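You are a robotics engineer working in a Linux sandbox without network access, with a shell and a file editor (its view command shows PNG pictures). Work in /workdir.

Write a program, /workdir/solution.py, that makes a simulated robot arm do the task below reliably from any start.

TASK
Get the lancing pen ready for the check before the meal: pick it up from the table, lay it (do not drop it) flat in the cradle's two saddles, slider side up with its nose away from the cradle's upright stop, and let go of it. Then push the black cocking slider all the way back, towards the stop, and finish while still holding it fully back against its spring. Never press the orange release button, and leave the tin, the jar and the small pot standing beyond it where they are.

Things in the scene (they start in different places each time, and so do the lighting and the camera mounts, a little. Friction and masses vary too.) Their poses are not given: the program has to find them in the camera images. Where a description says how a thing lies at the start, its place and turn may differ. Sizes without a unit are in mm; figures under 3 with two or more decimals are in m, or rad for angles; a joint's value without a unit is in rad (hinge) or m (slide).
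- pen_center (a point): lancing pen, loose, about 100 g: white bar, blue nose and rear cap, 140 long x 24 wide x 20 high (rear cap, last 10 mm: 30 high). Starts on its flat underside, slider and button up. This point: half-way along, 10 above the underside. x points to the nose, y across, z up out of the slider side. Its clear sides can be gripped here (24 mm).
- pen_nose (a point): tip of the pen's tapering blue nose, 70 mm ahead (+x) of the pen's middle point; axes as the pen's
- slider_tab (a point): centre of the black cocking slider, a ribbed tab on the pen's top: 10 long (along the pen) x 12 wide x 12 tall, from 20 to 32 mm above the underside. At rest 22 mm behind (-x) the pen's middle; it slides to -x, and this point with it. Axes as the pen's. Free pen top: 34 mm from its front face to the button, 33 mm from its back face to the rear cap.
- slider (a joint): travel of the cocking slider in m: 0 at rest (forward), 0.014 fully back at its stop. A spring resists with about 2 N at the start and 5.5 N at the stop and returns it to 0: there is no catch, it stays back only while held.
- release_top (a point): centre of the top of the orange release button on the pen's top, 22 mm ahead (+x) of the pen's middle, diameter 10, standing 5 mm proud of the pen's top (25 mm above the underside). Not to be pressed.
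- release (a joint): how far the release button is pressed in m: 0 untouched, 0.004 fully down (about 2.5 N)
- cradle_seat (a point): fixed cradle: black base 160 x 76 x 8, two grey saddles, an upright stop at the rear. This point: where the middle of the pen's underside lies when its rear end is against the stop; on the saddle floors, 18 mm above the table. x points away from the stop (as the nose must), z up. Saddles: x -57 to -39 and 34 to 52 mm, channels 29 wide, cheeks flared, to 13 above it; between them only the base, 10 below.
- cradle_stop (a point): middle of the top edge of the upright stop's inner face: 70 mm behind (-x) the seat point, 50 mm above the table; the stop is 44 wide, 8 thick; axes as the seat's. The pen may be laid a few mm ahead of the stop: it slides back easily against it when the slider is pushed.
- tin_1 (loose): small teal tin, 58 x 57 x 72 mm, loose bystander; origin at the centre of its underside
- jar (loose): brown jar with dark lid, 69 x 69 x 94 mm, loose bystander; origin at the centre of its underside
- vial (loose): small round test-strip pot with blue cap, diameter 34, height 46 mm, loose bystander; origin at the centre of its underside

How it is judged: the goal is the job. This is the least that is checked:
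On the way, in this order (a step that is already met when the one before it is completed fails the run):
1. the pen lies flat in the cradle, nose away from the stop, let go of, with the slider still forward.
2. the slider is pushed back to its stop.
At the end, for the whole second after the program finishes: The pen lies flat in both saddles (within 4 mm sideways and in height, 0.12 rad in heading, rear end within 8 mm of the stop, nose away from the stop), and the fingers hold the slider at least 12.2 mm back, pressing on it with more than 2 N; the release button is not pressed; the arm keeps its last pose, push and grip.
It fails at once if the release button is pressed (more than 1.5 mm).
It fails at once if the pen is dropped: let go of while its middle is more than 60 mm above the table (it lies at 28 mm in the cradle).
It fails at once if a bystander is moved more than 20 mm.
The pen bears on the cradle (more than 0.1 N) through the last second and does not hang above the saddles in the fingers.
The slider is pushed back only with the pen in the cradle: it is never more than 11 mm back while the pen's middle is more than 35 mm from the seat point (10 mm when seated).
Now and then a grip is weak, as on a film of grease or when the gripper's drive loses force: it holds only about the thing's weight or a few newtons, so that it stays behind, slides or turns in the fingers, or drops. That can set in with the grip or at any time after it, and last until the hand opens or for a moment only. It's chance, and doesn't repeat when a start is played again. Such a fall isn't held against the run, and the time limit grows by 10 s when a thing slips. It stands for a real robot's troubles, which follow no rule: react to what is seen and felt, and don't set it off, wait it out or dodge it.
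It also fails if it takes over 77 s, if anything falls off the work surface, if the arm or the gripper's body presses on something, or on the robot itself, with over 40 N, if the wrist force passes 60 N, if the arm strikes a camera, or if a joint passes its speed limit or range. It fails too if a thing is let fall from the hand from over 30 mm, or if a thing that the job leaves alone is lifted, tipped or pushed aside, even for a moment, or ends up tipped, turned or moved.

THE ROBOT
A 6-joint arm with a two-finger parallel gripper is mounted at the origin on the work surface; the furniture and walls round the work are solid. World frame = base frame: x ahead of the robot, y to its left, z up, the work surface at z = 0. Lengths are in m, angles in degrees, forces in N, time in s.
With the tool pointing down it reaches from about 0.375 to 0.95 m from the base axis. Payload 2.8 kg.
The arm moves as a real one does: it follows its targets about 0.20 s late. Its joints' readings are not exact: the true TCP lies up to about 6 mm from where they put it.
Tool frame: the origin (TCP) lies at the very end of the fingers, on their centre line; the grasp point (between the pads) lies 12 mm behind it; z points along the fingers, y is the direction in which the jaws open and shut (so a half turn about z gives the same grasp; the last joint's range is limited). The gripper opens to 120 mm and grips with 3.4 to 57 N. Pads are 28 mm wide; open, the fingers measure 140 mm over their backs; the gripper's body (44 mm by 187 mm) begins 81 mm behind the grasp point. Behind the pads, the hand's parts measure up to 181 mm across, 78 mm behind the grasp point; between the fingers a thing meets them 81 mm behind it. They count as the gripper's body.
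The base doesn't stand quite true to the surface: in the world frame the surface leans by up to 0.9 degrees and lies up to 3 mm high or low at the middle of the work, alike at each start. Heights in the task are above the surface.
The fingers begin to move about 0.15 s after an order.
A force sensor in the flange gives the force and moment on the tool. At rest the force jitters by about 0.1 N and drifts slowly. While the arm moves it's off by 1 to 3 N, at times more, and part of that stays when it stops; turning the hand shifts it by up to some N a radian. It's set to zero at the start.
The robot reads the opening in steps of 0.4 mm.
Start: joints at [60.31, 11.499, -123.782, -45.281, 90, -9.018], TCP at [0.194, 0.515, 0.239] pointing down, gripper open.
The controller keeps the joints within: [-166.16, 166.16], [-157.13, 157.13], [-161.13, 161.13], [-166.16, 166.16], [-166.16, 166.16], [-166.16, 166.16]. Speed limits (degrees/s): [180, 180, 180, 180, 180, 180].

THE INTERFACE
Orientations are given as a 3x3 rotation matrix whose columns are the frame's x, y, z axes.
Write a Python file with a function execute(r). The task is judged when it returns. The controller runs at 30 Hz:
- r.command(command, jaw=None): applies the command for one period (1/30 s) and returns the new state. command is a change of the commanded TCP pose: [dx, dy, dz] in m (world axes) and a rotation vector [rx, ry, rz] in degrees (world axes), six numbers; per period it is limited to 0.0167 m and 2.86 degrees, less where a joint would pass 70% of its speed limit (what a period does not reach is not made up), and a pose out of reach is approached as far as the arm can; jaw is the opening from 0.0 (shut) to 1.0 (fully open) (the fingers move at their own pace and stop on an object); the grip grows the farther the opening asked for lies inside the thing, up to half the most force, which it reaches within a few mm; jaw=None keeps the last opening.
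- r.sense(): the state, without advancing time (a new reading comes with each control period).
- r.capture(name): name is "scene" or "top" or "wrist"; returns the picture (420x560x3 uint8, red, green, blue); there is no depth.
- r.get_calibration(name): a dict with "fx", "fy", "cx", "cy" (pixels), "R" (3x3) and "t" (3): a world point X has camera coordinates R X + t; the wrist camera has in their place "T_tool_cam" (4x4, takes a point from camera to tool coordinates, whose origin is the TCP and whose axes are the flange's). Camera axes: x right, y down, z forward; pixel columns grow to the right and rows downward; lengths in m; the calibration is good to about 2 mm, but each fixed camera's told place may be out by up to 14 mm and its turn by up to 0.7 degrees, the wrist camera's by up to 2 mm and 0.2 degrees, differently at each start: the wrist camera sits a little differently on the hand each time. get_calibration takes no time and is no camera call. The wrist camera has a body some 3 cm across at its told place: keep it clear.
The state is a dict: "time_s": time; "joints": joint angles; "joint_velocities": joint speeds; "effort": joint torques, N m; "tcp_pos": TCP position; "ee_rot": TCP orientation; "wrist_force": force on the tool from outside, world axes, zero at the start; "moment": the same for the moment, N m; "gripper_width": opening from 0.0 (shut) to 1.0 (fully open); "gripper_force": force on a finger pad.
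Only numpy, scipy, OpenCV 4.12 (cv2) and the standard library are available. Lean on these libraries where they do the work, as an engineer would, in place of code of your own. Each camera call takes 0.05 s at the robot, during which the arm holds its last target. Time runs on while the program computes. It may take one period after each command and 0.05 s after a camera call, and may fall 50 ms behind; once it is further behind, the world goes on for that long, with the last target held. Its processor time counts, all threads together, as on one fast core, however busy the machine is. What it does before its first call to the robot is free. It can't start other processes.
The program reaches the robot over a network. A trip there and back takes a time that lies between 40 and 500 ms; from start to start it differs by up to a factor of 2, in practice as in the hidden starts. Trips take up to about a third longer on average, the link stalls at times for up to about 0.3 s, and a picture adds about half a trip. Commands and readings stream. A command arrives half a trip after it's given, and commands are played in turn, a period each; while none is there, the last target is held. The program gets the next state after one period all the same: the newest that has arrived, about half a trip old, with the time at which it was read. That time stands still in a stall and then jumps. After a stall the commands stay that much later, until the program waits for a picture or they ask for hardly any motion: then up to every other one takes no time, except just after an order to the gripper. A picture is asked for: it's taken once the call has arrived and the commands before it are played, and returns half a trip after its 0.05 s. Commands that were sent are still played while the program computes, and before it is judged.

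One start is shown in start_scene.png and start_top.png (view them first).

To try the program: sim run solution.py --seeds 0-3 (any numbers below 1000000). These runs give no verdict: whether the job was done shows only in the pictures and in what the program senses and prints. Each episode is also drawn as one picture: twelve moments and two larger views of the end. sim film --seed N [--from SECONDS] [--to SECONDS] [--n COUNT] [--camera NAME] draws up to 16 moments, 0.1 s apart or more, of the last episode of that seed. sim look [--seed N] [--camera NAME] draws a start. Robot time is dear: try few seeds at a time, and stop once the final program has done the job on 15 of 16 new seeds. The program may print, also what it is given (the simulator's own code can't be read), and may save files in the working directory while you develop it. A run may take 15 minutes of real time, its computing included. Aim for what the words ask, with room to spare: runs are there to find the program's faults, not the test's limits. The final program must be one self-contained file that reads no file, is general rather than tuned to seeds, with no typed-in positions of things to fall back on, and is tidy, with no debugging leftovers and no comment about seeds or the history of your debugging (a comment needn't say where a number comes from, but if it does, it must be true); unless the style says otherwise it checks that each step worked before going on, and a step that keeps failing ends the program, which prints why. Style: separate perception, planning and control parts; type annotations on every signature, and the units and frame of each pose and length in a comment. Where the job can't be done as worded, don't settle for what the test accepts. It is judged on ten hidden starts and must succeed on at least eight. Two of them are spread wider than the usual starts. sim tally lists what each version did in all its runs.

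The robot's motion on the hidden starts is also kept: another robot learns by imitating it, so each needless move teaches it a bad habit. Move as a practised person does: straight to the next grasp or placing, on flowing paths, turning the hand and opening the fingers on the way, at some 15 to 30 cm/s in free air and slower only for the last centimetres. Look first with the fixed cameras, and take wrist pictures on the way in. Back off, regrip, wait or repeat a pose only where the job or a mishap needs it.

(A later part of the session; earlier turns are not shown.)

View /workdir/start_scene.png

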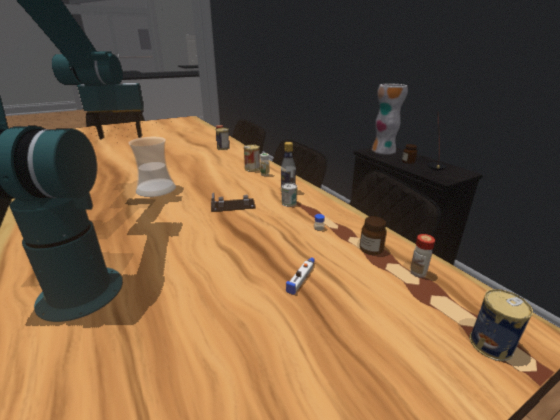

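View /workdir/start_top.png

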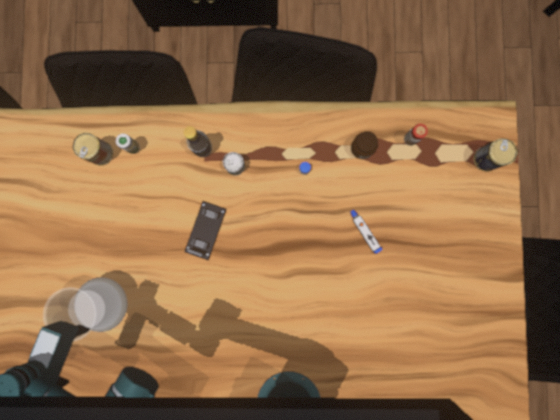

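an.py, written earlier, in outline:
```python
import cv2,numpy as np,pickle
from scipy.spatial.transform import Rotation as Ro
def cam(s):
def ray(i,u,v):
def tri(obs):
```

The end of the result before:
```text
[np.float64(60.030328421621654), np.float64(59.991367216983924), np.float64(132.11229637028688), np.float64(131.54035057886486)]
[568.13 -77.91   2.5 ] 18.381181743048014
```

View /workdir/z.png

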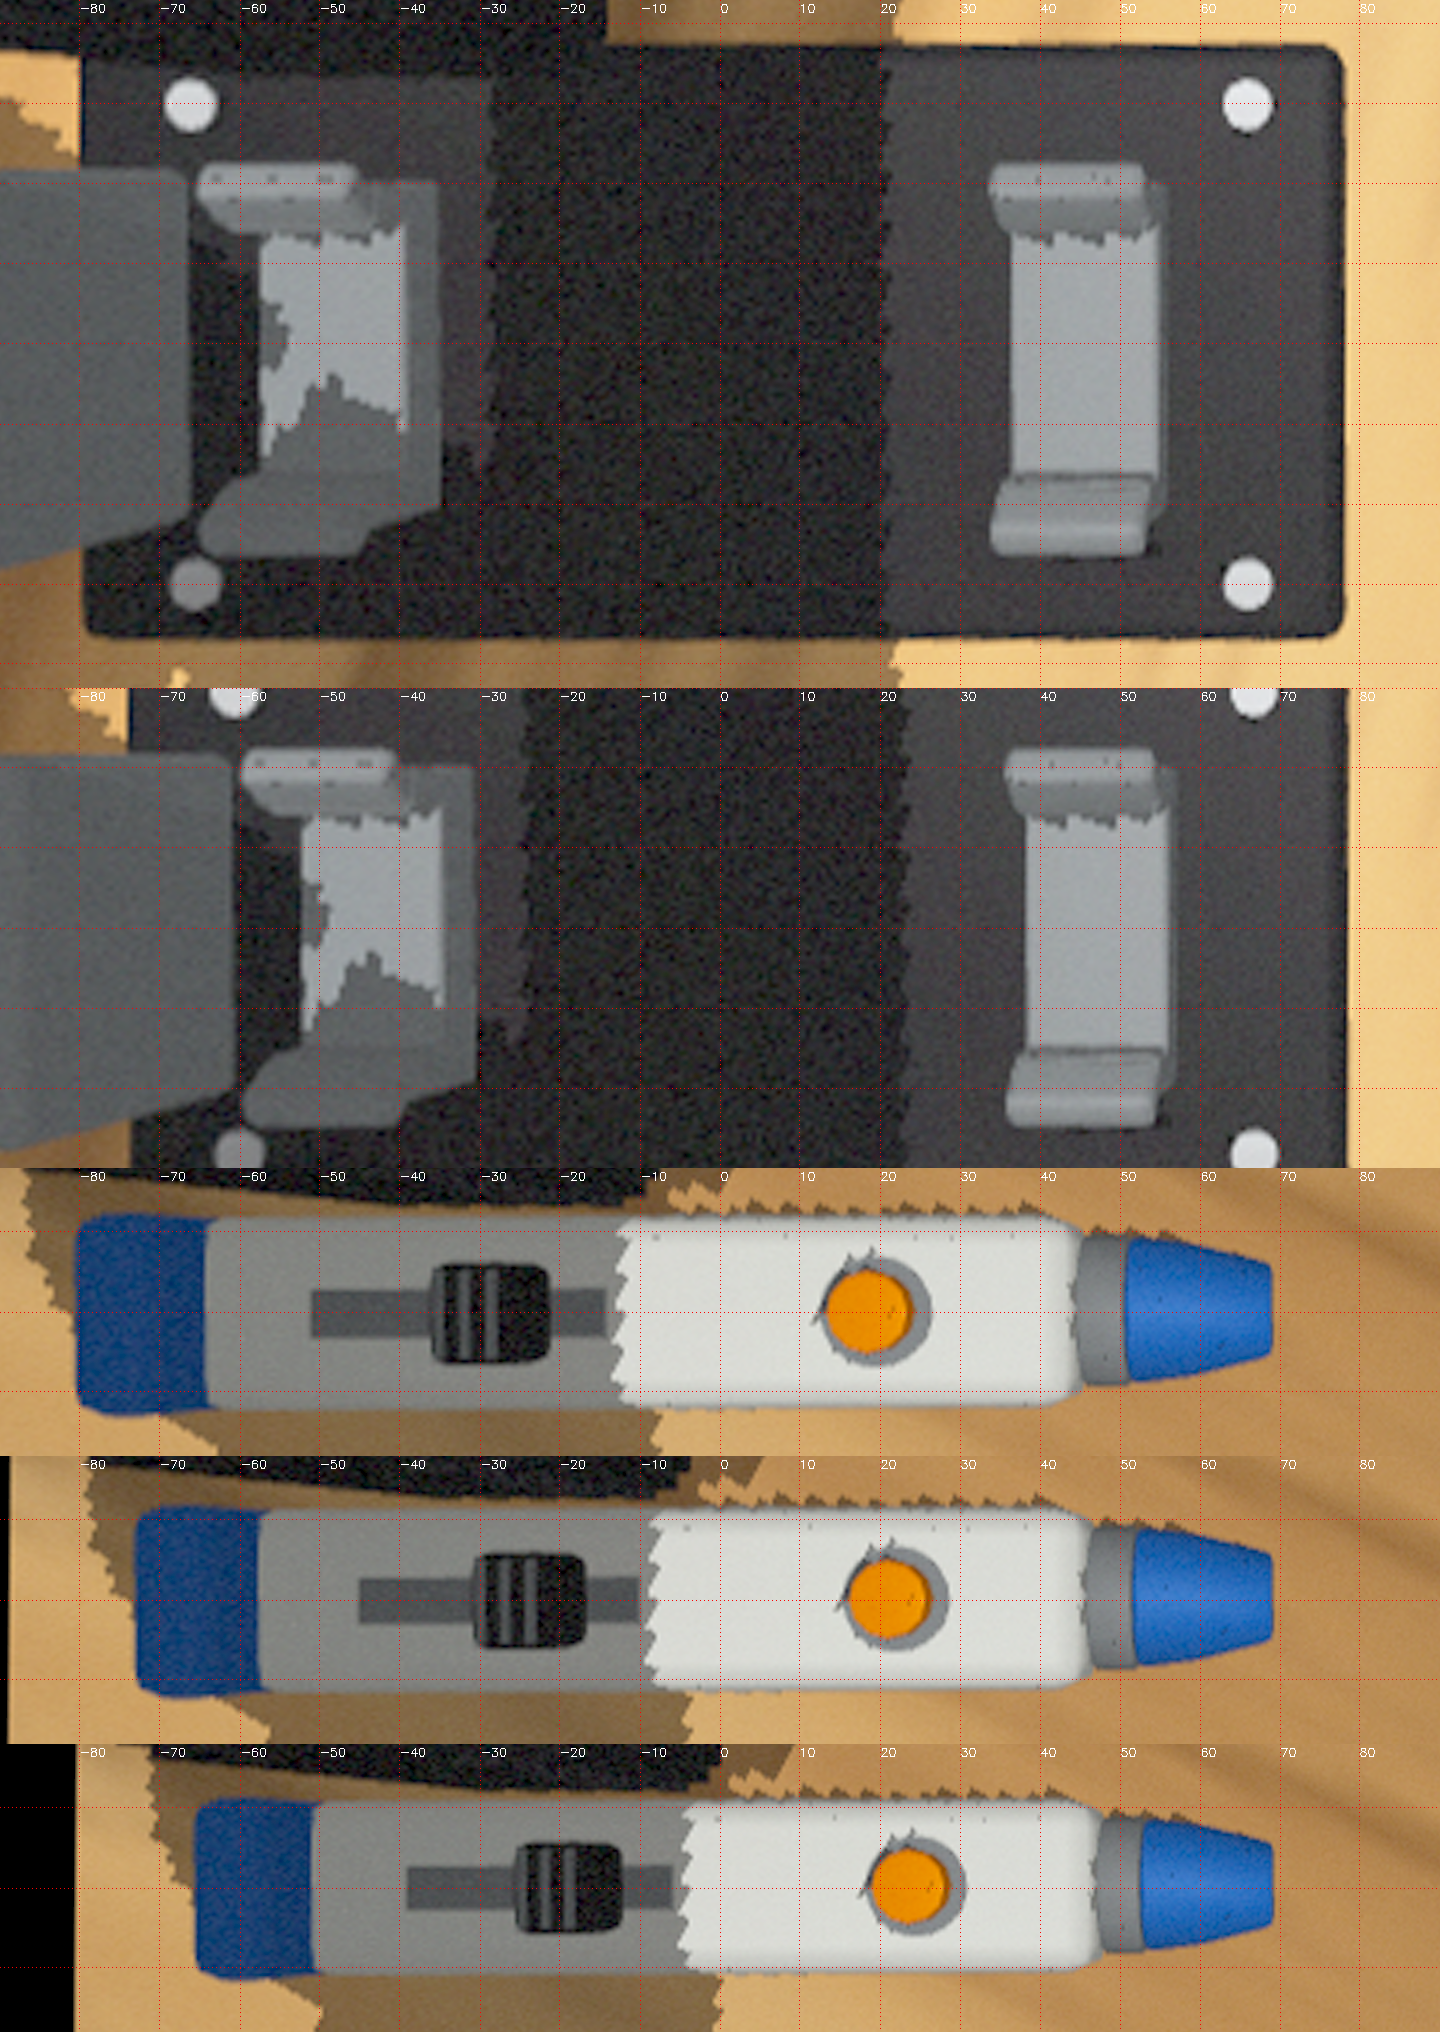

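```bash
cd /workdir; cat > part1.py <<'E'
"""Lay the lancing pen in its cradle, then push its slider back and hold it there.

Units are metres, radians and newtons. A "pose" is a 4x4 matrix that takes points from
the named frame to the world (robot base) frame, unless its comment says otherwise.
  pen frame:    origin in the middle of its underside, x to the nose, z out of the slider side
  cradle frame: origin at the seat point, x away from the stop, z up
  tool frame:   origin at the fingertips, z along the fingers, y the way the jaws open
"""
from __future__ import annotations

from dataclasses import dataclass
from itertools import product
from typing import Any, Callable, Iterator, Sequence

import cv2
import numpy as np
from scipy.optimize import least_squares
from scipy.spatial.transform import Rotation

Array = np.ndarray
MM = 1e-3                # m
DEG = np.pi / 180        # rad
UP = np.array([0.0, 0.0, 1.0])


class StepFailed(Exception):
    """A step of the job did not work; the message says why."""


# ======================================================================================
# Geometry
# ======================================================================================

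def make_pose(pos: Sequence[float], yaw: float = 0.0, pitch: float = 0.0) -> Array:
    """Pose at pos (m), headed yaw (rad), its x axis dipping by pitch (rad)."""
    pose = np.eye(4)
    pose[:3, :3] = Rotation.from_euler("ZY", [yaw, pitch]).as_matrix()
    pose[:3, 3] = pos
    return pose


def transform(pose: Array, points: Array | Sequence[float]) -> Array:
    """Points (..., 3; m) of the pose's own frame, in its parent frame."""
    return np.asarray(points) @ pose[:3, :3].T + pose[:3, 3]


def angles(pose: Array) -> Array:
    """Yaw, pitch and roll (rad) of a pose in its parent frame."""
    return Rotation.from_matrix(pose[:3, :3]).as_euler("ZYX")


def wrap(angle: float) -> float:
    """The same angle (rad) within -pi..pi."""
    return (angle + np.pi) % (2 * np.pi) - np.pi


def rounded_box(x: tuple[float, float], half_y: float, z: tuple[float, float], radius: float) -> Array:
    """Points (m) whose hull is a box with rounded edges; the arguments are in mm."""
    ball = np.array([d for d in product((-1.0, -0.4, 0.0, 0.4, 1.0), repeat=3) if max(map(abs, d)) == 1])
    ball *= radius / np.linalg.norm(ball, axis=1, keepdims=True)
    corners = np.array(list(product((x[0] + radius, x[1] - radius), (radius - half_y, half_y - radius),
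                                    (z[0] + radius, z[1] - radius))))
    return (corners[:, None] + ball).reshape(-1, 3) * MM


def ring(centre: Sequence[float], radius: float, axis: int) -> Array:
    """Points (m) on a circle about the given coordinate axis; the arguments are in mm."""
    turn = np.linspace(0, 2 * np.pi, 24, endpoint=False)
    circle = radius * np.column_stack([np.cos(turn), np.sin(turn)])
    return (np.insert(circle, axis, 0.0, axis=1) + centre) * MM


# ======================================================================================
# Perception
# ======================================================================================
# Pictures are read as two channels: "coolness" (blue against red: low on the wood, about zero
# on white, grey and black, high on blue; hardly changed by shadows) and log brightness.

@dataclass(frozen=True)
class Part:
    """A convex part of a thing whose outline is fitted to a picture."""
    points: Array                    # (n, 3) m, in the thing's frame
    contrast: tuple[float, float]    # how (coolness, brightness) changes on entering it
    spacing: float                   # px between samples of its outline


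PEN_PARTS = (
    Part(np.vstack([ring((51.5, 0, 10), 9.6, 0), ring((70, 0, 10), 5.5, 0)]), (1.0, 0.0), 4),   # nose
    Part(np.vstack([ring((22, 0, 21), 5, 2), ring((22, 0, 25), 5, 2)]), (-1.0, 0.0), 3),        # button
    Part(rounded_box((-27, -17), 6, (19, 32), 1.5), (0.0, -0.5), 4),                            # slider
    Part(rounded_box((-70, -60), 12.3, (15, 30), 2.5), (1.0, 0.0), 5),                          # rear cap
)
PEN_BULK = (rounded_box((-70, 51), 12.3, (0, 20), 1),) + tuple(part.points for part in PEN_PARTS)

CRADLE_PARTS = (
    Part(rounded_box((-84, 76), 38, (-18, -10), 3), (0.7, -0.4), 8),                            # base
    *(Part(ring((x, y, -9.5), 3.2, 2), (0.0, 0.6), 2.5) for x in (62.4, -70.4) for y in (30.2, -30.2)),  # screws
)
CRADLE_STOP = rounded_box((-78, -70), 22, (-10, 32), 1)
SEAT_HEIGHT = 18 * MM    # cradle frame's origin above the table


@dataclass(frozen=True)
class Sketch:
    """A thing seen from above, for finding it: sample points and the channels expected there."""
    points: Array        # (n, 2) m, in the thing's frame
    values: Array        # (n, 2) coolness and brightness, each of zero mean and unit norm
    face_height: float   # m above the table of the face that is drawn
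    origin_height: float  # m above the table of the thing's frame


def draw_sketch(patches: Sequence[tuple[float, ...]], xs: Sequence[float], ys: Sequence[float],
                face_height: float, origin_height: float) -> Sketch:
    """Paint (x from, x to, half width, coolness, brightness) patches on wood; lengths in mm."""
    canvas = np.zeros((201, 201, 2), np.float32)
    for x0, x1, half, *value in patches:
        canvas[100 + x0:101 + x1, 100 - half:101 + half] = value
    canvas = cv2.GaussianBlur(canvas, (0, 0), 3)
    points = np.array(list(product(xs, ys)))
    values = canvas[100 + points[:, 0], 100 + points[:, 1]]
    values -= values.mean(0)
    return Sketch(points * MM, values / np.linalg.norm(values, axis=0), face_height * MM, origin_height * MM)


PEN_SKETCH = draw_sketch(
    [(-60, 46, 12, 0.4, 0.3), (46, 52, 9, 0.4, -0.3), (52, 70, 8, 1.0, -0.6), (-70, -60, 12, 1.0, -0.7),
     (17, 27, 5, -0.4, -0.1), (-45, -10, 3, 0.4, -0.6), (-28, -17, 6, 0.4, -1.6)],
    xs=(-80, -65, -52, -37, -22, -6, 8, 22, 37, 57, 65, 80), ys=(-20, -8, 0, 8, 20),
    face_height=20, origin_height=0)
CRADLE_SKETCH = draw_sketch(
    [(-84, 76, 38, 0.35, -1.4), (34, 52, 23, 0.4, -0.6), (-57, -39, 23, 0.4, -0.6)],
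    xs=(-92, -77, -48, -25, -4, 20, 43, 69, 84), ys=(-46, -32, -12, 12, 32, 46),
    face_height=8, origin_height=18)


class View:
    """One picture together with the camera that took it."""

    def __init__(self, image: Array, calibration: dict[str, Any], camera: Array,
                 hidden: Sequence[Array] = ()) -> None:
        """camera: the camera's pose; hidden: convex solids (world points, m) that block the view."""
        self.to_camera = np.linalg.inv(camera)
        self.focal = np.array([calibration["fx"], calibration["fy"]])      # px
        self.centre = np.array([calibration["cx"], calibration["cy"]])     # px
        red, green, blue = cv2.split(cv2.GaussianBlur(image.astype(np.float32), (0, 0), 0.7))
        self.channels = cv2.merge([(blue - red) / (blue + red + 25), np.log((red + green + blue) / 3 + 15)])
        self.hidden = list(hidden)

    def project(self, points: Array) -> Array:
        """Pixel (column, row) of world points (..., 3; m)."""
        local = transform(self.to_camera, points)
        return local[..., :2] / np.maximum(local[..., 2:], 0.01) * self.focal + self.centre

    def sample(self, pixels: Array) -> Array:
        """The two channels at an (n, m, 2) array of pixel positions."""
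        return cv2.remap(self.channels, pixels.astype(np.float32), None, cv2.INTER_LINEAR,
                         borderMode=cv2.BORDER_REPLICATE)

    def is_clear(self, pixels: Array, solids: Sequence[Array]) -> Array:
        """Which pixels (n, 2) lie in the picture and outside the hidden and the given solids."""
        blocked = np.zeros(self.channels.shape[:2], np.uint8)
        for solid in (*self.hidden, *solids):
            cv2.fillConvexPoly(blocked, cv2.convexHull(self.project(solid).astype(np.int32)), 1)
        blocked[[0, -1]] = blocked[:, [0, -1]] = 1
        blocked = cv2.dilate(blocked, np.ones((7, 7), np.uint8))
        column, row = np.clip(pixels.astype(int), 0, np.array(blocked.shape[::-1]) - 1).T
        return blocked[row, column] == 0


def finger_solids(tool: Array, opening: float) -> list[Array]:
    """World points (m) round the two fingers, for the tool's pose and the jaws' opening (m)."""
    finger = np.array([(x, y, z) for x in (-15, 15) for y, z in ((0, 0), (10, 0), (0, -85), (19, -85))]) * MM
    return [transform(tool, (finger + (0, opening / 2, 0)) * (1, side, 1)) for side in (1, -1)]


class PlanView:
    """A view resampled on a level grid, with the table's own colour taken away."""
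    CELL = 2 * MM

    def __init__(self, view: View, centre: Array, radius: float, height: float) -> None:
        """A square about centre (world x, y; m), radius (m) each way, at height (world z; m)."""
        self.corner = centre - radius
        steps = np.arange(0, 2 * radius, self.CELL)
        x, y = np.meshgrid(self.corner[0] + steps, self.corner[1] + steps, indexing="ij")
        grid = view.sample(view.project(np.dstack([x, y, np.full_like(x, height)])))
        quarter = len(steps) // 4
        grid -= np.median(grid[quarter:-quarter:3, quarter:-quarter:3], axis=(0, 1))
        self.grid = cv2.GaussianBlur(grid, (0, 0), 0.8)

    def not_wood(self, stride: int) -> Array:
        """World x, y (m) of every stride-th cell that is too cool or too dark to be table."""
        cells = self.grid[::stride, ::stride]
        return self.corner + np.argwhere((cells[..., 0] > 0.12) | (cells[..., 1] < -0.85)) * stride * self.CELL

    def likeness(self, sketch: Sketch, places: Array, yaw: float) -> Array:
        """Correlation (-1..1) with the sketch at places (n, 2; world x, y; m), turned by yaw (rad)."""
        offsets = sketch.points @ np.array([[np.cos(yaw), np.sin(yaw)], [-np.sin(yaw), np.cos(yaw)]])
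        row, column = (((places - self.corner)[:, None, axis] + offsets[:, axis]).astype(np.float32) / self.CELL
                       for axis in (0, 1))
        score = np.zeros(len(places))
        for seen, expected in zip(cv2.split(cv2.remap(self.grid, column, row, cv2.INTER_LINEAR)), sketch.values.T):
            score += seen @ expected / np.sqrt(len(expected) * (seen.var(1) + 0.003))
        return score / 2

    def search(self, sketch: Sketch) -> tuple[Array, float, float]:
        """Place (world x, y; m), yaw (rad) and likeness of the best match with the sketch."""
        places = self.not_wood(3)
        if len(places) == 0:
            return self.corner, 0.0, 0.0
        yaws = np.arange(0, 360, 10) * DEG
        scores = np.array([self.likeness(sketch, places, yaw) for yaw in yaws])
        nudges = np.array(list(product(range(-3, 4), repeat=2))) * 1.5 * MM
        matches = []
        for row in np.argsort(-scores.max(1))[:6]:
            near = places[scores[row].argmax()] + nudges
            for yaw in yaws[row] + np.arange(-6, 6.1, 1.5) * DEG:
                fine = self.likeness(sketch, near, yaw)
                matches.append((near[fine.argmax()], wrap(yaw), fine.max()))
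        return max(matches, key=lambda match: match[2])


def outline(view: View, part: Part, pose: Array) -> tuple[Array, Array]:
    """Points (n, 3; m, thing's frame) along a part's outline, and its inward normals in the picture."""
    pixels = view.project(transform(pose, part.points))
    loop = cv2.convexHull(pixels.astype(np.float32), returnPoints=False).ravel()
    loop = np.append(loop, loop[0])
    sides = np.diff(pixels[loop], axis=0)
    along = np.append(0, np.cumsum(np.linalg.norm(sides, axis=1)))
    marks = np.arange(part.spacing / 2, along[-1], part.spacing)
    points = np.column_stack([np.interp(marks, along, coordinate) for coordinate in part.points[loop].T])
    tangents = sides[np.searchsorted(along, marks) - 1]
    return points, tangents[:, ::-1] * (-1, 1) / np.linalg.norm(tangents, axis=1, keepdims=True)


def fit_outlines(view: View, parts: Sequence[Part], guess: Array, tilt_sigma: Sequence[float],
                 solids: Sequence[Array] = (), own_solids: Sequence[Array] = ()) -> tuple[Array, Array]:
    """Refine a thing's pose by laying its parts' outlines on the picture's edges.

    tilt_sigma (rad): how far roll and pitch may be off in the guess. solids (world frame, m) and
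    own_solids (the thing's frame, m) hide parts of it. Returns the pose and, for each part, the
    share of its visible outline that lies on an edge (NaN if it is mostly hidden).
    """
    def moved(change: Array) -> Array:
        step = np.eye(4)
        step[:3, :3], step[:3, 3] = Rotation.from_rotvec(change[3:]).as_matrix(), change[:3]
        return guess @ step

    def edge_strength(pixels: Array) -> Array:
        across = 0.75 * normals[:, None]
        return np.einsum("nmc,nc->nm", view.sample(pixels + across) - view.sample(pixels - across), contrasts)

    def misses(change: Array) -> Array:
        return np.sum((view.project(transform(moved(change), points)) - edges) * normals, axis=1)

    def residuals(change: Array) -> Array:
        return np.append(misses(change)[found] / 0.6, change / sigma)

    sigma = np.array([0.03, 0.03, 0.01, *tilt_sigma, 0.2])
    change = np.zeros(6)
    for slack, reach in ((24, 7), (0, 5), (0, 3), (0, 3)):      # px: common shift, then each sample's own
        pose = moved(change)
        outlines = [outline(view, part, pose) for part in parts]
        owner = np.concatenate([np.full(len(points), index) for index, (points, _) in enumerate(outlines)])
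        points, normals = (np.vstack(column) for column in zip(*outlines))
        pixels = view.project(transform(pose, points))
        clear = view.is_clear(pixels, [*solids, *(transform(pose, solid) for solid in own_solids)])
        if clear.sum() < 20:
            return guess, np.full(len(parts), np.nan)
        visible = [clear[owner == index].mean() > 0.25 for index in range(len(parts))]
        points, normals, pixels, owner = points[clear], normals[clear], pixels[clear], owner[clear]
        contrasts = np.array([part.contrast for part in parts])[owner]

        shifts = np.array(list(product(np.arange(-slack, slack + 1, 2), repeat=2)))
        pixels = pixels + shifts[np.clip(edge_strength(pixels[:, None] + shifts), 0, 0.2).sum(0).argmax()]
        offsets = np.arange(-reach, reach + 0.1, 0.25)
        strength = edge_strength(pixels[:, None] + offsets[:, None] * normals[:, None])
        peak = strength.max(1, keepdims=True)
        crest = np.maximum(strength - 0.7 * peak, 0) * (abs(offsets - offsets[strength.argmax(1), None]) < 1.6)
        edges = pixels + (crest @ offsets / (crest.sum(1) + 1e-9))[:, None] * normals
        found = peak[:, 0] > 0.08
        change = least_squares(residuals, change, loss="soft_l1" if slack else "cauchy",
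                               x_scale=[MM] * 3 + [DEG] * 3, ftol=1e-3, max_nfev=12).x
    on_edge = found & (abs(misses(change)) < 1.5)
    shares = [on_edge[owner == index].mean() if seen else np.nan for index, seen in enumerate(visible)]
    return moved(change), np.array(shares)
E
cat > t1.py <<'E'
from part1 import *
import pickle,time,glob
cv2.setNumThreads(1)
np.set_printoptions(precision=2,suppress=True)
c,top,sc,pics,log=pickle.load(open('d/p2.pkl','rb'))
def topview(im,k):
    T=np.eye(4);T[:3,:3]=k['R'];T[:3,3]=k['t'];return View(im,k,np.linalg.inv(T))
def wview(im,s,k):
    T=np.eye(4);T[:3,:3]=s['ee_rot'];T[:3,3]=s['tcp_pos'];return View(im,k,T@k['T_tool_cam'],finger_solids(T,s['gripper_width']*.12))
def overlay(im,v,items,f=3):
    o=cv2.resize((255*(im[...,::-1]/255)**.6).astype('u1'),None,fx=f,fy=f,interpolation=cv2.INTER_CUBIC)
    for parts,pose in items:
      for p in parts:
        pts,n=outline(v,p,pose)
        for u in v.project(transform(pose,pts)): cv2.circle(o,tuple(np.round((u+.5)*f-.5).astype(int)),1,(0,255,0),-1)
    for s in v.hidden: cv2.polylines(o,[cv2.convexHull(((v.project(s)+.5)*f).astype('i4'))],True,(0,0,255))
    return o
def desc(p): return np.r_[p[:3,3]*1e3,angles(p)/DEG]
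if __name__=='__main__':
  out=[]
  for i in list(range(1,9))+list(range(11,51)):
    im=cv2.imread(f'pics/look_{i}.png');v=topview(im[...,::-1],c['top']);t=time.process_time()
    pv=PlanView(v,np.array([.55,0]),.48,.014);o=im.copy();res=[]
    for sk in(PEN_SKETCH,CRADLE_SKETCH):
        p,y,s=pv.search(sk);res.append((p*1e3,round(y/DEG),round(s,2)))
        a=v.project(np.array([[*p,.014],[*(p+.07*np.array([np.cos(y),np.sin(y)])),.014]])).astype(int);cv2.arrowedLine(o,tuple(a[0]),tuple(a[1]),(0,255,0))
    print(i,*res[0],*res[1],round(time.process_time()-t,2),len(pv.not_wood(3)));out.append(o[130:300,140:420])
  cv2.imwrite('m.png',np.vstack([np.hstack(out[i*6:i*6+6]) for i in range(8)]))
  out=[]
  for i,(tag,im,s) in enumerate(pics):
    v=wview(im,s,c['wrist']);sk,parts=(PEN_SKETCH,PEN_PARTS) if i<3 else(CRADLE_SKETCH,CRADLE_PARTS);t=time.process_time()
    p,y,sc=PlanView(v,s['tcp_pos'][:2],.14,sk.face_height).search(sk)
    if i>2 and abs(y)>1.6:y+=np.pi;p=p+.008*np.array([np.cos(y),np.sin(y)])
    t1=time.process_time()
    pose,sh=fit_outlines(v,parts,make_pose([*p,sk.origin_height],y),(.5*DEG,.5*DEG),own_solids=[CRADLE_STOP] if i>2 else [])
    print(tag,p*1e3,y/DEG,sc,desc(pose),sh,t1-t,time.process_time()-t1);out.append(overlay(im,v,[(parts,pose)]))
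  cv2.imwrite('z.png',np.hstack([out[1][:,500:1400],out[3][:,500:1400]]))
E
OMP_NUM_THREADS=1 python3 t1.py
```

View /workdir/m.png

View /workdir/z.png

```text
1 [496.  253.5] 118 0.81 [572.5 -76.5] -163 0.92 0.48 3495
2 [ 577.  -136.5] -15 0.8 [442. 351.] 174 0.92 0.41 3040
3 [607.  142.5] 13 0.78 [623.5 -67.5] 146 0.9 0.54 3423
4 [ 514. -168.] 111 0.73 [536.5 192. ] 153 0.89 0.56 3551
5 [532. 186.] 110 0.86 [ 469. -213.] 156 0.92 0.48 3522
6 [ 481.  -169.5] -137 0.78 [493. 285.] 144 0.9 0.48 3724
7 [545.5  70.5] 103 0.78 [ 517. -135.] 164 0.88 0.41 3237
8 [508.  21.] 21 0.77 [536.5 240. ] -153 0.93 0.43 3227
11 [470.5 211.5] 82 0.76 [ 529.  -121.5] 172 0.91 0.44 3484
12 [640. -60.] 64 0.82 [575.5 121.5] -147 0.92 0.51 3898
13 [524.5 108. ] -14 0.72 [ 491.5 -123. ] 29 0.86 0.43 3177
14 [485.5 108. ] 36 0.72 [ 548.5 -186. ] -30 0.92 0.46 3551
15 [538.  -76.5] -68 0.81 [433.  310.5] 147 0.91 0.52 3656
16 [553. -87.] -11 0.73 [452.5 268.5] 142 0.91 0.52 3078
17 [ 442. -258.] -170 0.77 [580.  268.5] -162 0.94 0.54 3364
18 [607.  175.5] -37 0.85 [ 560.5 -294. ] 167 0.87 0.51 3435
19 [ 511. -141.] -46 0.78 [568. 171.] -152 0.91 0.54 3723
20 [539.5  60. ] -75 0.79 [ 589.  -199.5] -172 0.89 0.46 3068
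21 [ 476.5 -175.5] -44 0.74 [526.  196.5] -174 0.9 0.53 3787
22 [494.5  -6. ] -95 0.68 [533.5 235.5] -175 0.87 0.51 3307
23 [470.5 -81. ] -136 0.72 [520. 222.] -140 0.92 0.47 3269
24 [527.5 264. ] -15 0.77 [ 484.  -136.5] 147 0.91 0.51 3552
25 [478.   -4.5] 38 0.73 [562. 147.] 26 0.91 0.59 3747
26 [583.  274.5] 74 0.83 [634.  -46.5] 156 0.89 0.44 3380
27 [589. -93.] -143 0.8 [499. 147.] 147 0.89 0.51 3447
28 [529.  154.5] -172 0.74 [ 421.  -187.5] -158 0.83 0.52 3065
29 [434.5 195. ] -56 0.74 [ 560.5 -184.5] 153 0.9 0.51 3335
30 [ 454. -102.] -85 0.74 [637.   61.5] 154 0.89 0.51 3448
31 [607.  238.5] -140 0.86 [587.5 -34.5] -143 0.93 0.45 3362
32 [577. 198.] 7 0.83 [ 397.  -253.5] 170 0.92 0.42 3482
33 [487. 156.] -63 0.76 [ 505. -153.] 147 0.91 0.56 3772
34 [ 556.  -271.5] 59 0.79 [598. 219.] 154 0.93 0.5 3893
35 [ 449.5 -117. ] -80 0.74 [497.5  82.5] -166 0.9 0.42 3541
36 [ 482.5 -243. ] -130 0.79 [430.  238.5] 4 0.89 0.52 3787
37 [364. 300.] 67 0.84 [ 550. -120.] -147 0.86 0.42 3209
38 [ 410.5 -300. ] 118 0.79 [487.  75.] -147 0.86 0.38 3090
39 [568. 246.] 147 0.84 [ 476.5 -183. ] -150 0.87 0.46 3718
40 [ 569.5 -247.5] -26 0.84 [590.5 165. ] 144 0.92 0.47 3725
41 [524.5 145.5] 88 0.85 [ 493.  -259.5] -180 0.9 0.43 3589
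42 [616.  -55.5] -15 0.82 [491.5 106.5] 158 0.91 0.53 3560
43 [ 508.  -145.5] -148 0.74 [554.5 127.5] 165 0.91 0.49 3628
44 [623.5 301.5] -50 0.81 [589.  -43.5] -173 0.91 0.49 3361
45 [448.  220.5] 121 0.77 [ 562.  -124.5] -158 0.88 0.52 3430
46 [556.   9.] 18 0.71 [ 545.5 -262.5] 162 0.92 0.59 3497
47 [437.5 246. ] -2 0.82 [524.5 -45. ] 167 0.91 0.54 3435
48 [491.5 148.5] -84 0.75 [502.   3.] -172 0.91 0.55 3411
49 [572.5 154.5] -138 0.85 [ 622.  -172.5] -157 0.92 0.52 3548
50 [592. 207.] -128 0.86 [544.  -88.5] -150 0.9 0.51 3330
pen [486.19 250.17] 121.49999999999997 0.7309492826461792 [485.43 247.81  -3.74 119.74  -0.03  -0.13] [1.   1.   0.61 0.59] 0.03926874899999788 0.03704894900000255
penlow [484.97 250.22] 121.49999999999997 0.6924439668655396 [485.11 248.04  -3.61 119.69  -0.11   0.01] [0.85 1.   0.52 0.59] 0.03798139999999961 0.030684643000000733
pen60 [483.22 248.92] 117.0 0.7562477290630341 [482.42 247.76  -2.53 119.38  -1.69  -0.01] [1.   1.   0.65 0.57] 0.038057172999998556 0.025410281999999285
cr [572.31 -75.17] 18.499999999999968 0.7084824740886688 [571.24 -77.23   8.94  18.35   0.59   0.71] [0.7 1.  1.  1.  1. ] 0.031938594999999737 0.03243357400000235
cr2 [573.32 -73.43] 17.00000000000001 0.8137628734111786 [569.68 -75.31   8.35  18.41  -0.     2.23] [0.97 0.38 0.43  nan 1.  ] 0.054229279000001185 0.02947985500000172
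cr3 [ 576.9  -218.08] 80.00000000000001 0.5231396704912186 [ 572.95 -212.68   19.12   79.39   -0.01   -0.  ] [0.36  nan 0.    nan  nan] 0.027257407999996985 0.03752851500000176
```

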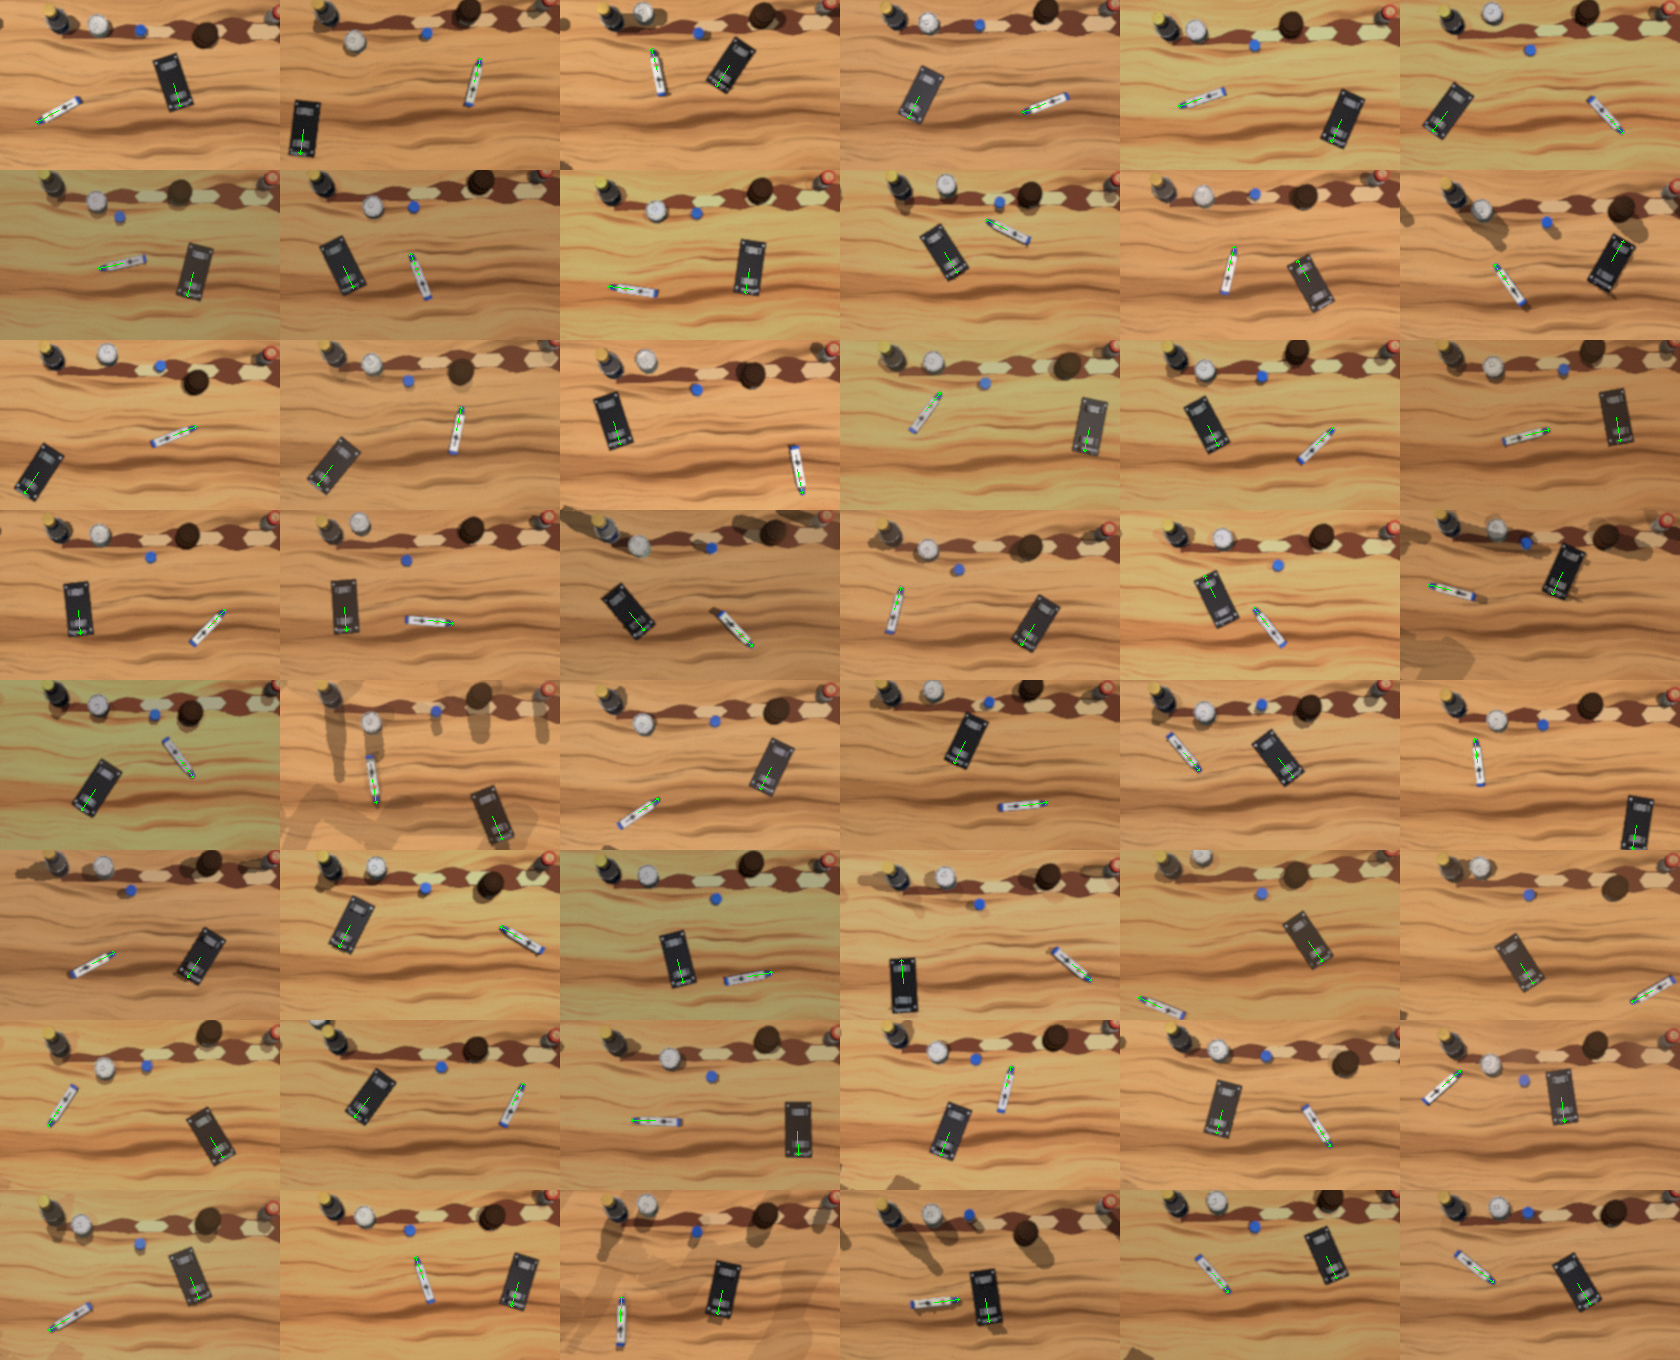

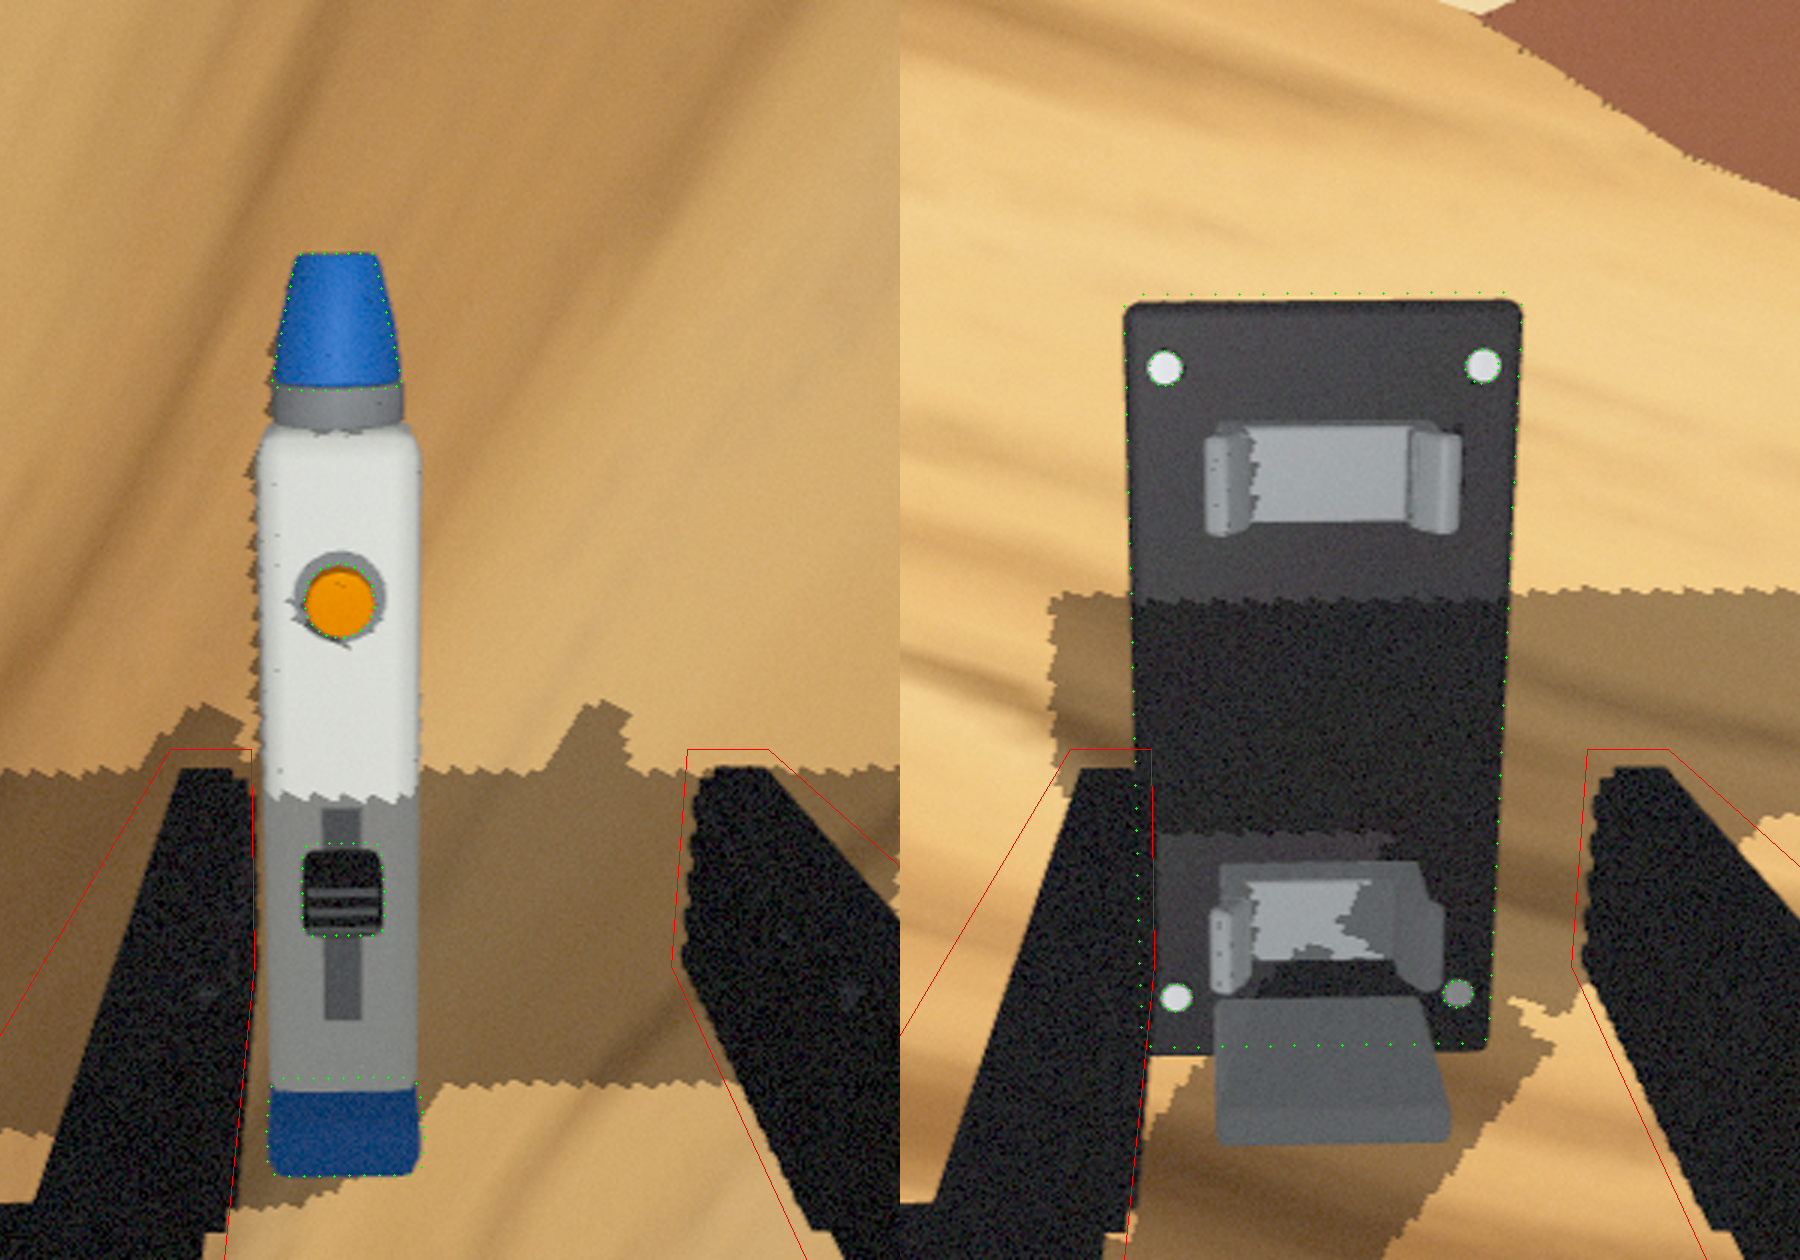

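```bash
cd /workdir; cat > t2.py <<'E'
from t1 import *
from scipy.ndimage import map_coordinates
k=c['wrist']
# subpixel edges along cradle centre line in view 3
im=pics[3][1].astype(float);v=wview(pics[3][1],pics[3][2],k)
g=im.mean(2)
def edge(r0,c0,w=3,vert=True):
    p=g[r0-3:r0+4,c0-w:c0+w+1].mean(1) if vert else g[r0-w:r0+w+1,c0-3:c0+4].mean(0)
    d=abs(np.diff(p));j=d.argmax();s=slice(max(j-1,0),j+2);e=(d[s]@(np.arange(6)[s]+.5))/d[s].sum()-3
    return np.array([c0,r0+e]) if vert else np.array([c0+e,r0])
E={'f52':edge(142,310),'f34':edge(174,310),'r39':edge(293,300),'r57':edge(319,290),'stopb':edge(332,310),'stopt':edge(380,330),'front':edge(100,310),'rear':edge(350,357),
'L1':edge(115,242,vert=False),'L2':edge(235,245,vert=False),'R1':edge(115,373,vert=False),'R2':edge(235,369,vert=False),'R3':edge(335,362,vert=False)}
print(E)
from an import cen
S=[np.array(cen(*s)[1:]) for s in [(3,254,122),(3,361,122),(3,258,332),(3,352,331)]]
C=np.linalg.inv(v.to_camera)
def bp(pose,u,z):
    T=np.linalg.inv(pose)@C;d=T[:3,:3]@np.r_[(u-v.centre)/v.focal,1];return (T[:3,3]+d*(z*1e-3-T[2,3])/d[2])*1e3
def mk(q):
    P=np.eye(4);P[:3,3]=q[:3]*1e-3;P[:3,:3]=Rotation.from_euler('ZYX',q[3:6],degrees=True).as_matrix();return P
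def res(q):
    P=mk(q);b=lambda n,z:bp(P,E[n],z)
    sc=[bp(P,u,-9.5) for u in S]
    return np.r_[b('f52',0)[0]-52,b('f34',0)[0]-34,b('r39',0)[0]+39,b('r57',0)[0]+57,b('stopb',-10)[0]+70,b('stopt',31.7)[0]+77.7,
     sc[0][1]+sc[1][1],sc[2][1]+sc[3][1],sc[0][1]-sc[2][1],sc[1][1]-sc[3][1],sc[0][0]-sc[1][0],sc[2][0]-sc[3][0],q[5]*.3,q[4]*.2]
o=least_squares(res,[571,-77,9,18,0,0.]);print(o.x,o.fun);P=mk(o.x)
for u in S:print(bp(P,u,-9.5))
for n in['front','rear','L1','L2','R1','R2','R3']:print(n,bp(P,E[n],-10),bp(P,E[n],-13))
E
python3 t2.py
```

```text
{'f52': array([310.  , 141.77]), 'f34': array([310.  , 173.27]), 'r39': array([300.  , 293.39]), 'r57': array([290.  , 319.65]), 'stopb': array([310.  , 332.02]), 'stopt': array([330.  , 380.71]), 'front': array([310.  ,  99.57]), 'rear': array([357.  , 350.07]), 'L1': array([240.52, 115.  ]), 'L2': array([243.6, 235. ]), 'R1': array([373.71, 115.  ]), 'R2': array([367.86, 235.  ]), 'R3': array([363.18, 335.  ])}
[571.68 -77.1    9.99  18.32   1.06   0.92] [-0.11  0.16 -0.16  0.55 -0.57  0.13 -0.03  0.03  0.27 -0.32 -0.12 -0.21
  0.28  0.21]
[62.15 30.39 -9.5 ]
[ 62.27 -30.42  -9.5 ]
[-69.89  30.12  -9.5 ]
[-69.68 -30.1   -9.5 ]
front [ 74.56  -1.23 -10.  ] [ 74.5  -1.5 -13. ]
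rear [-84.   -33.73 -10.  ] [-85.82 -34.36 -13.  ]
L1 [ 66.24  38.16 -10.  ] [ 66.09  38.33 -13.  ]
L2 [ -5.06  38.01 -10.  ] [ -6.01  38.17 -13.  ]
R1 [ 65.77 -37.75 -10.  ] [ 65.61 -38.42 -13.  ]
R2 [ -5.91 -37.46 -10.  ] [ -6.86 -38.13 -13.  ]
R3 [-73.23 -37.32 -10.  ] [-74.93 -37.99 -13.  ]
```

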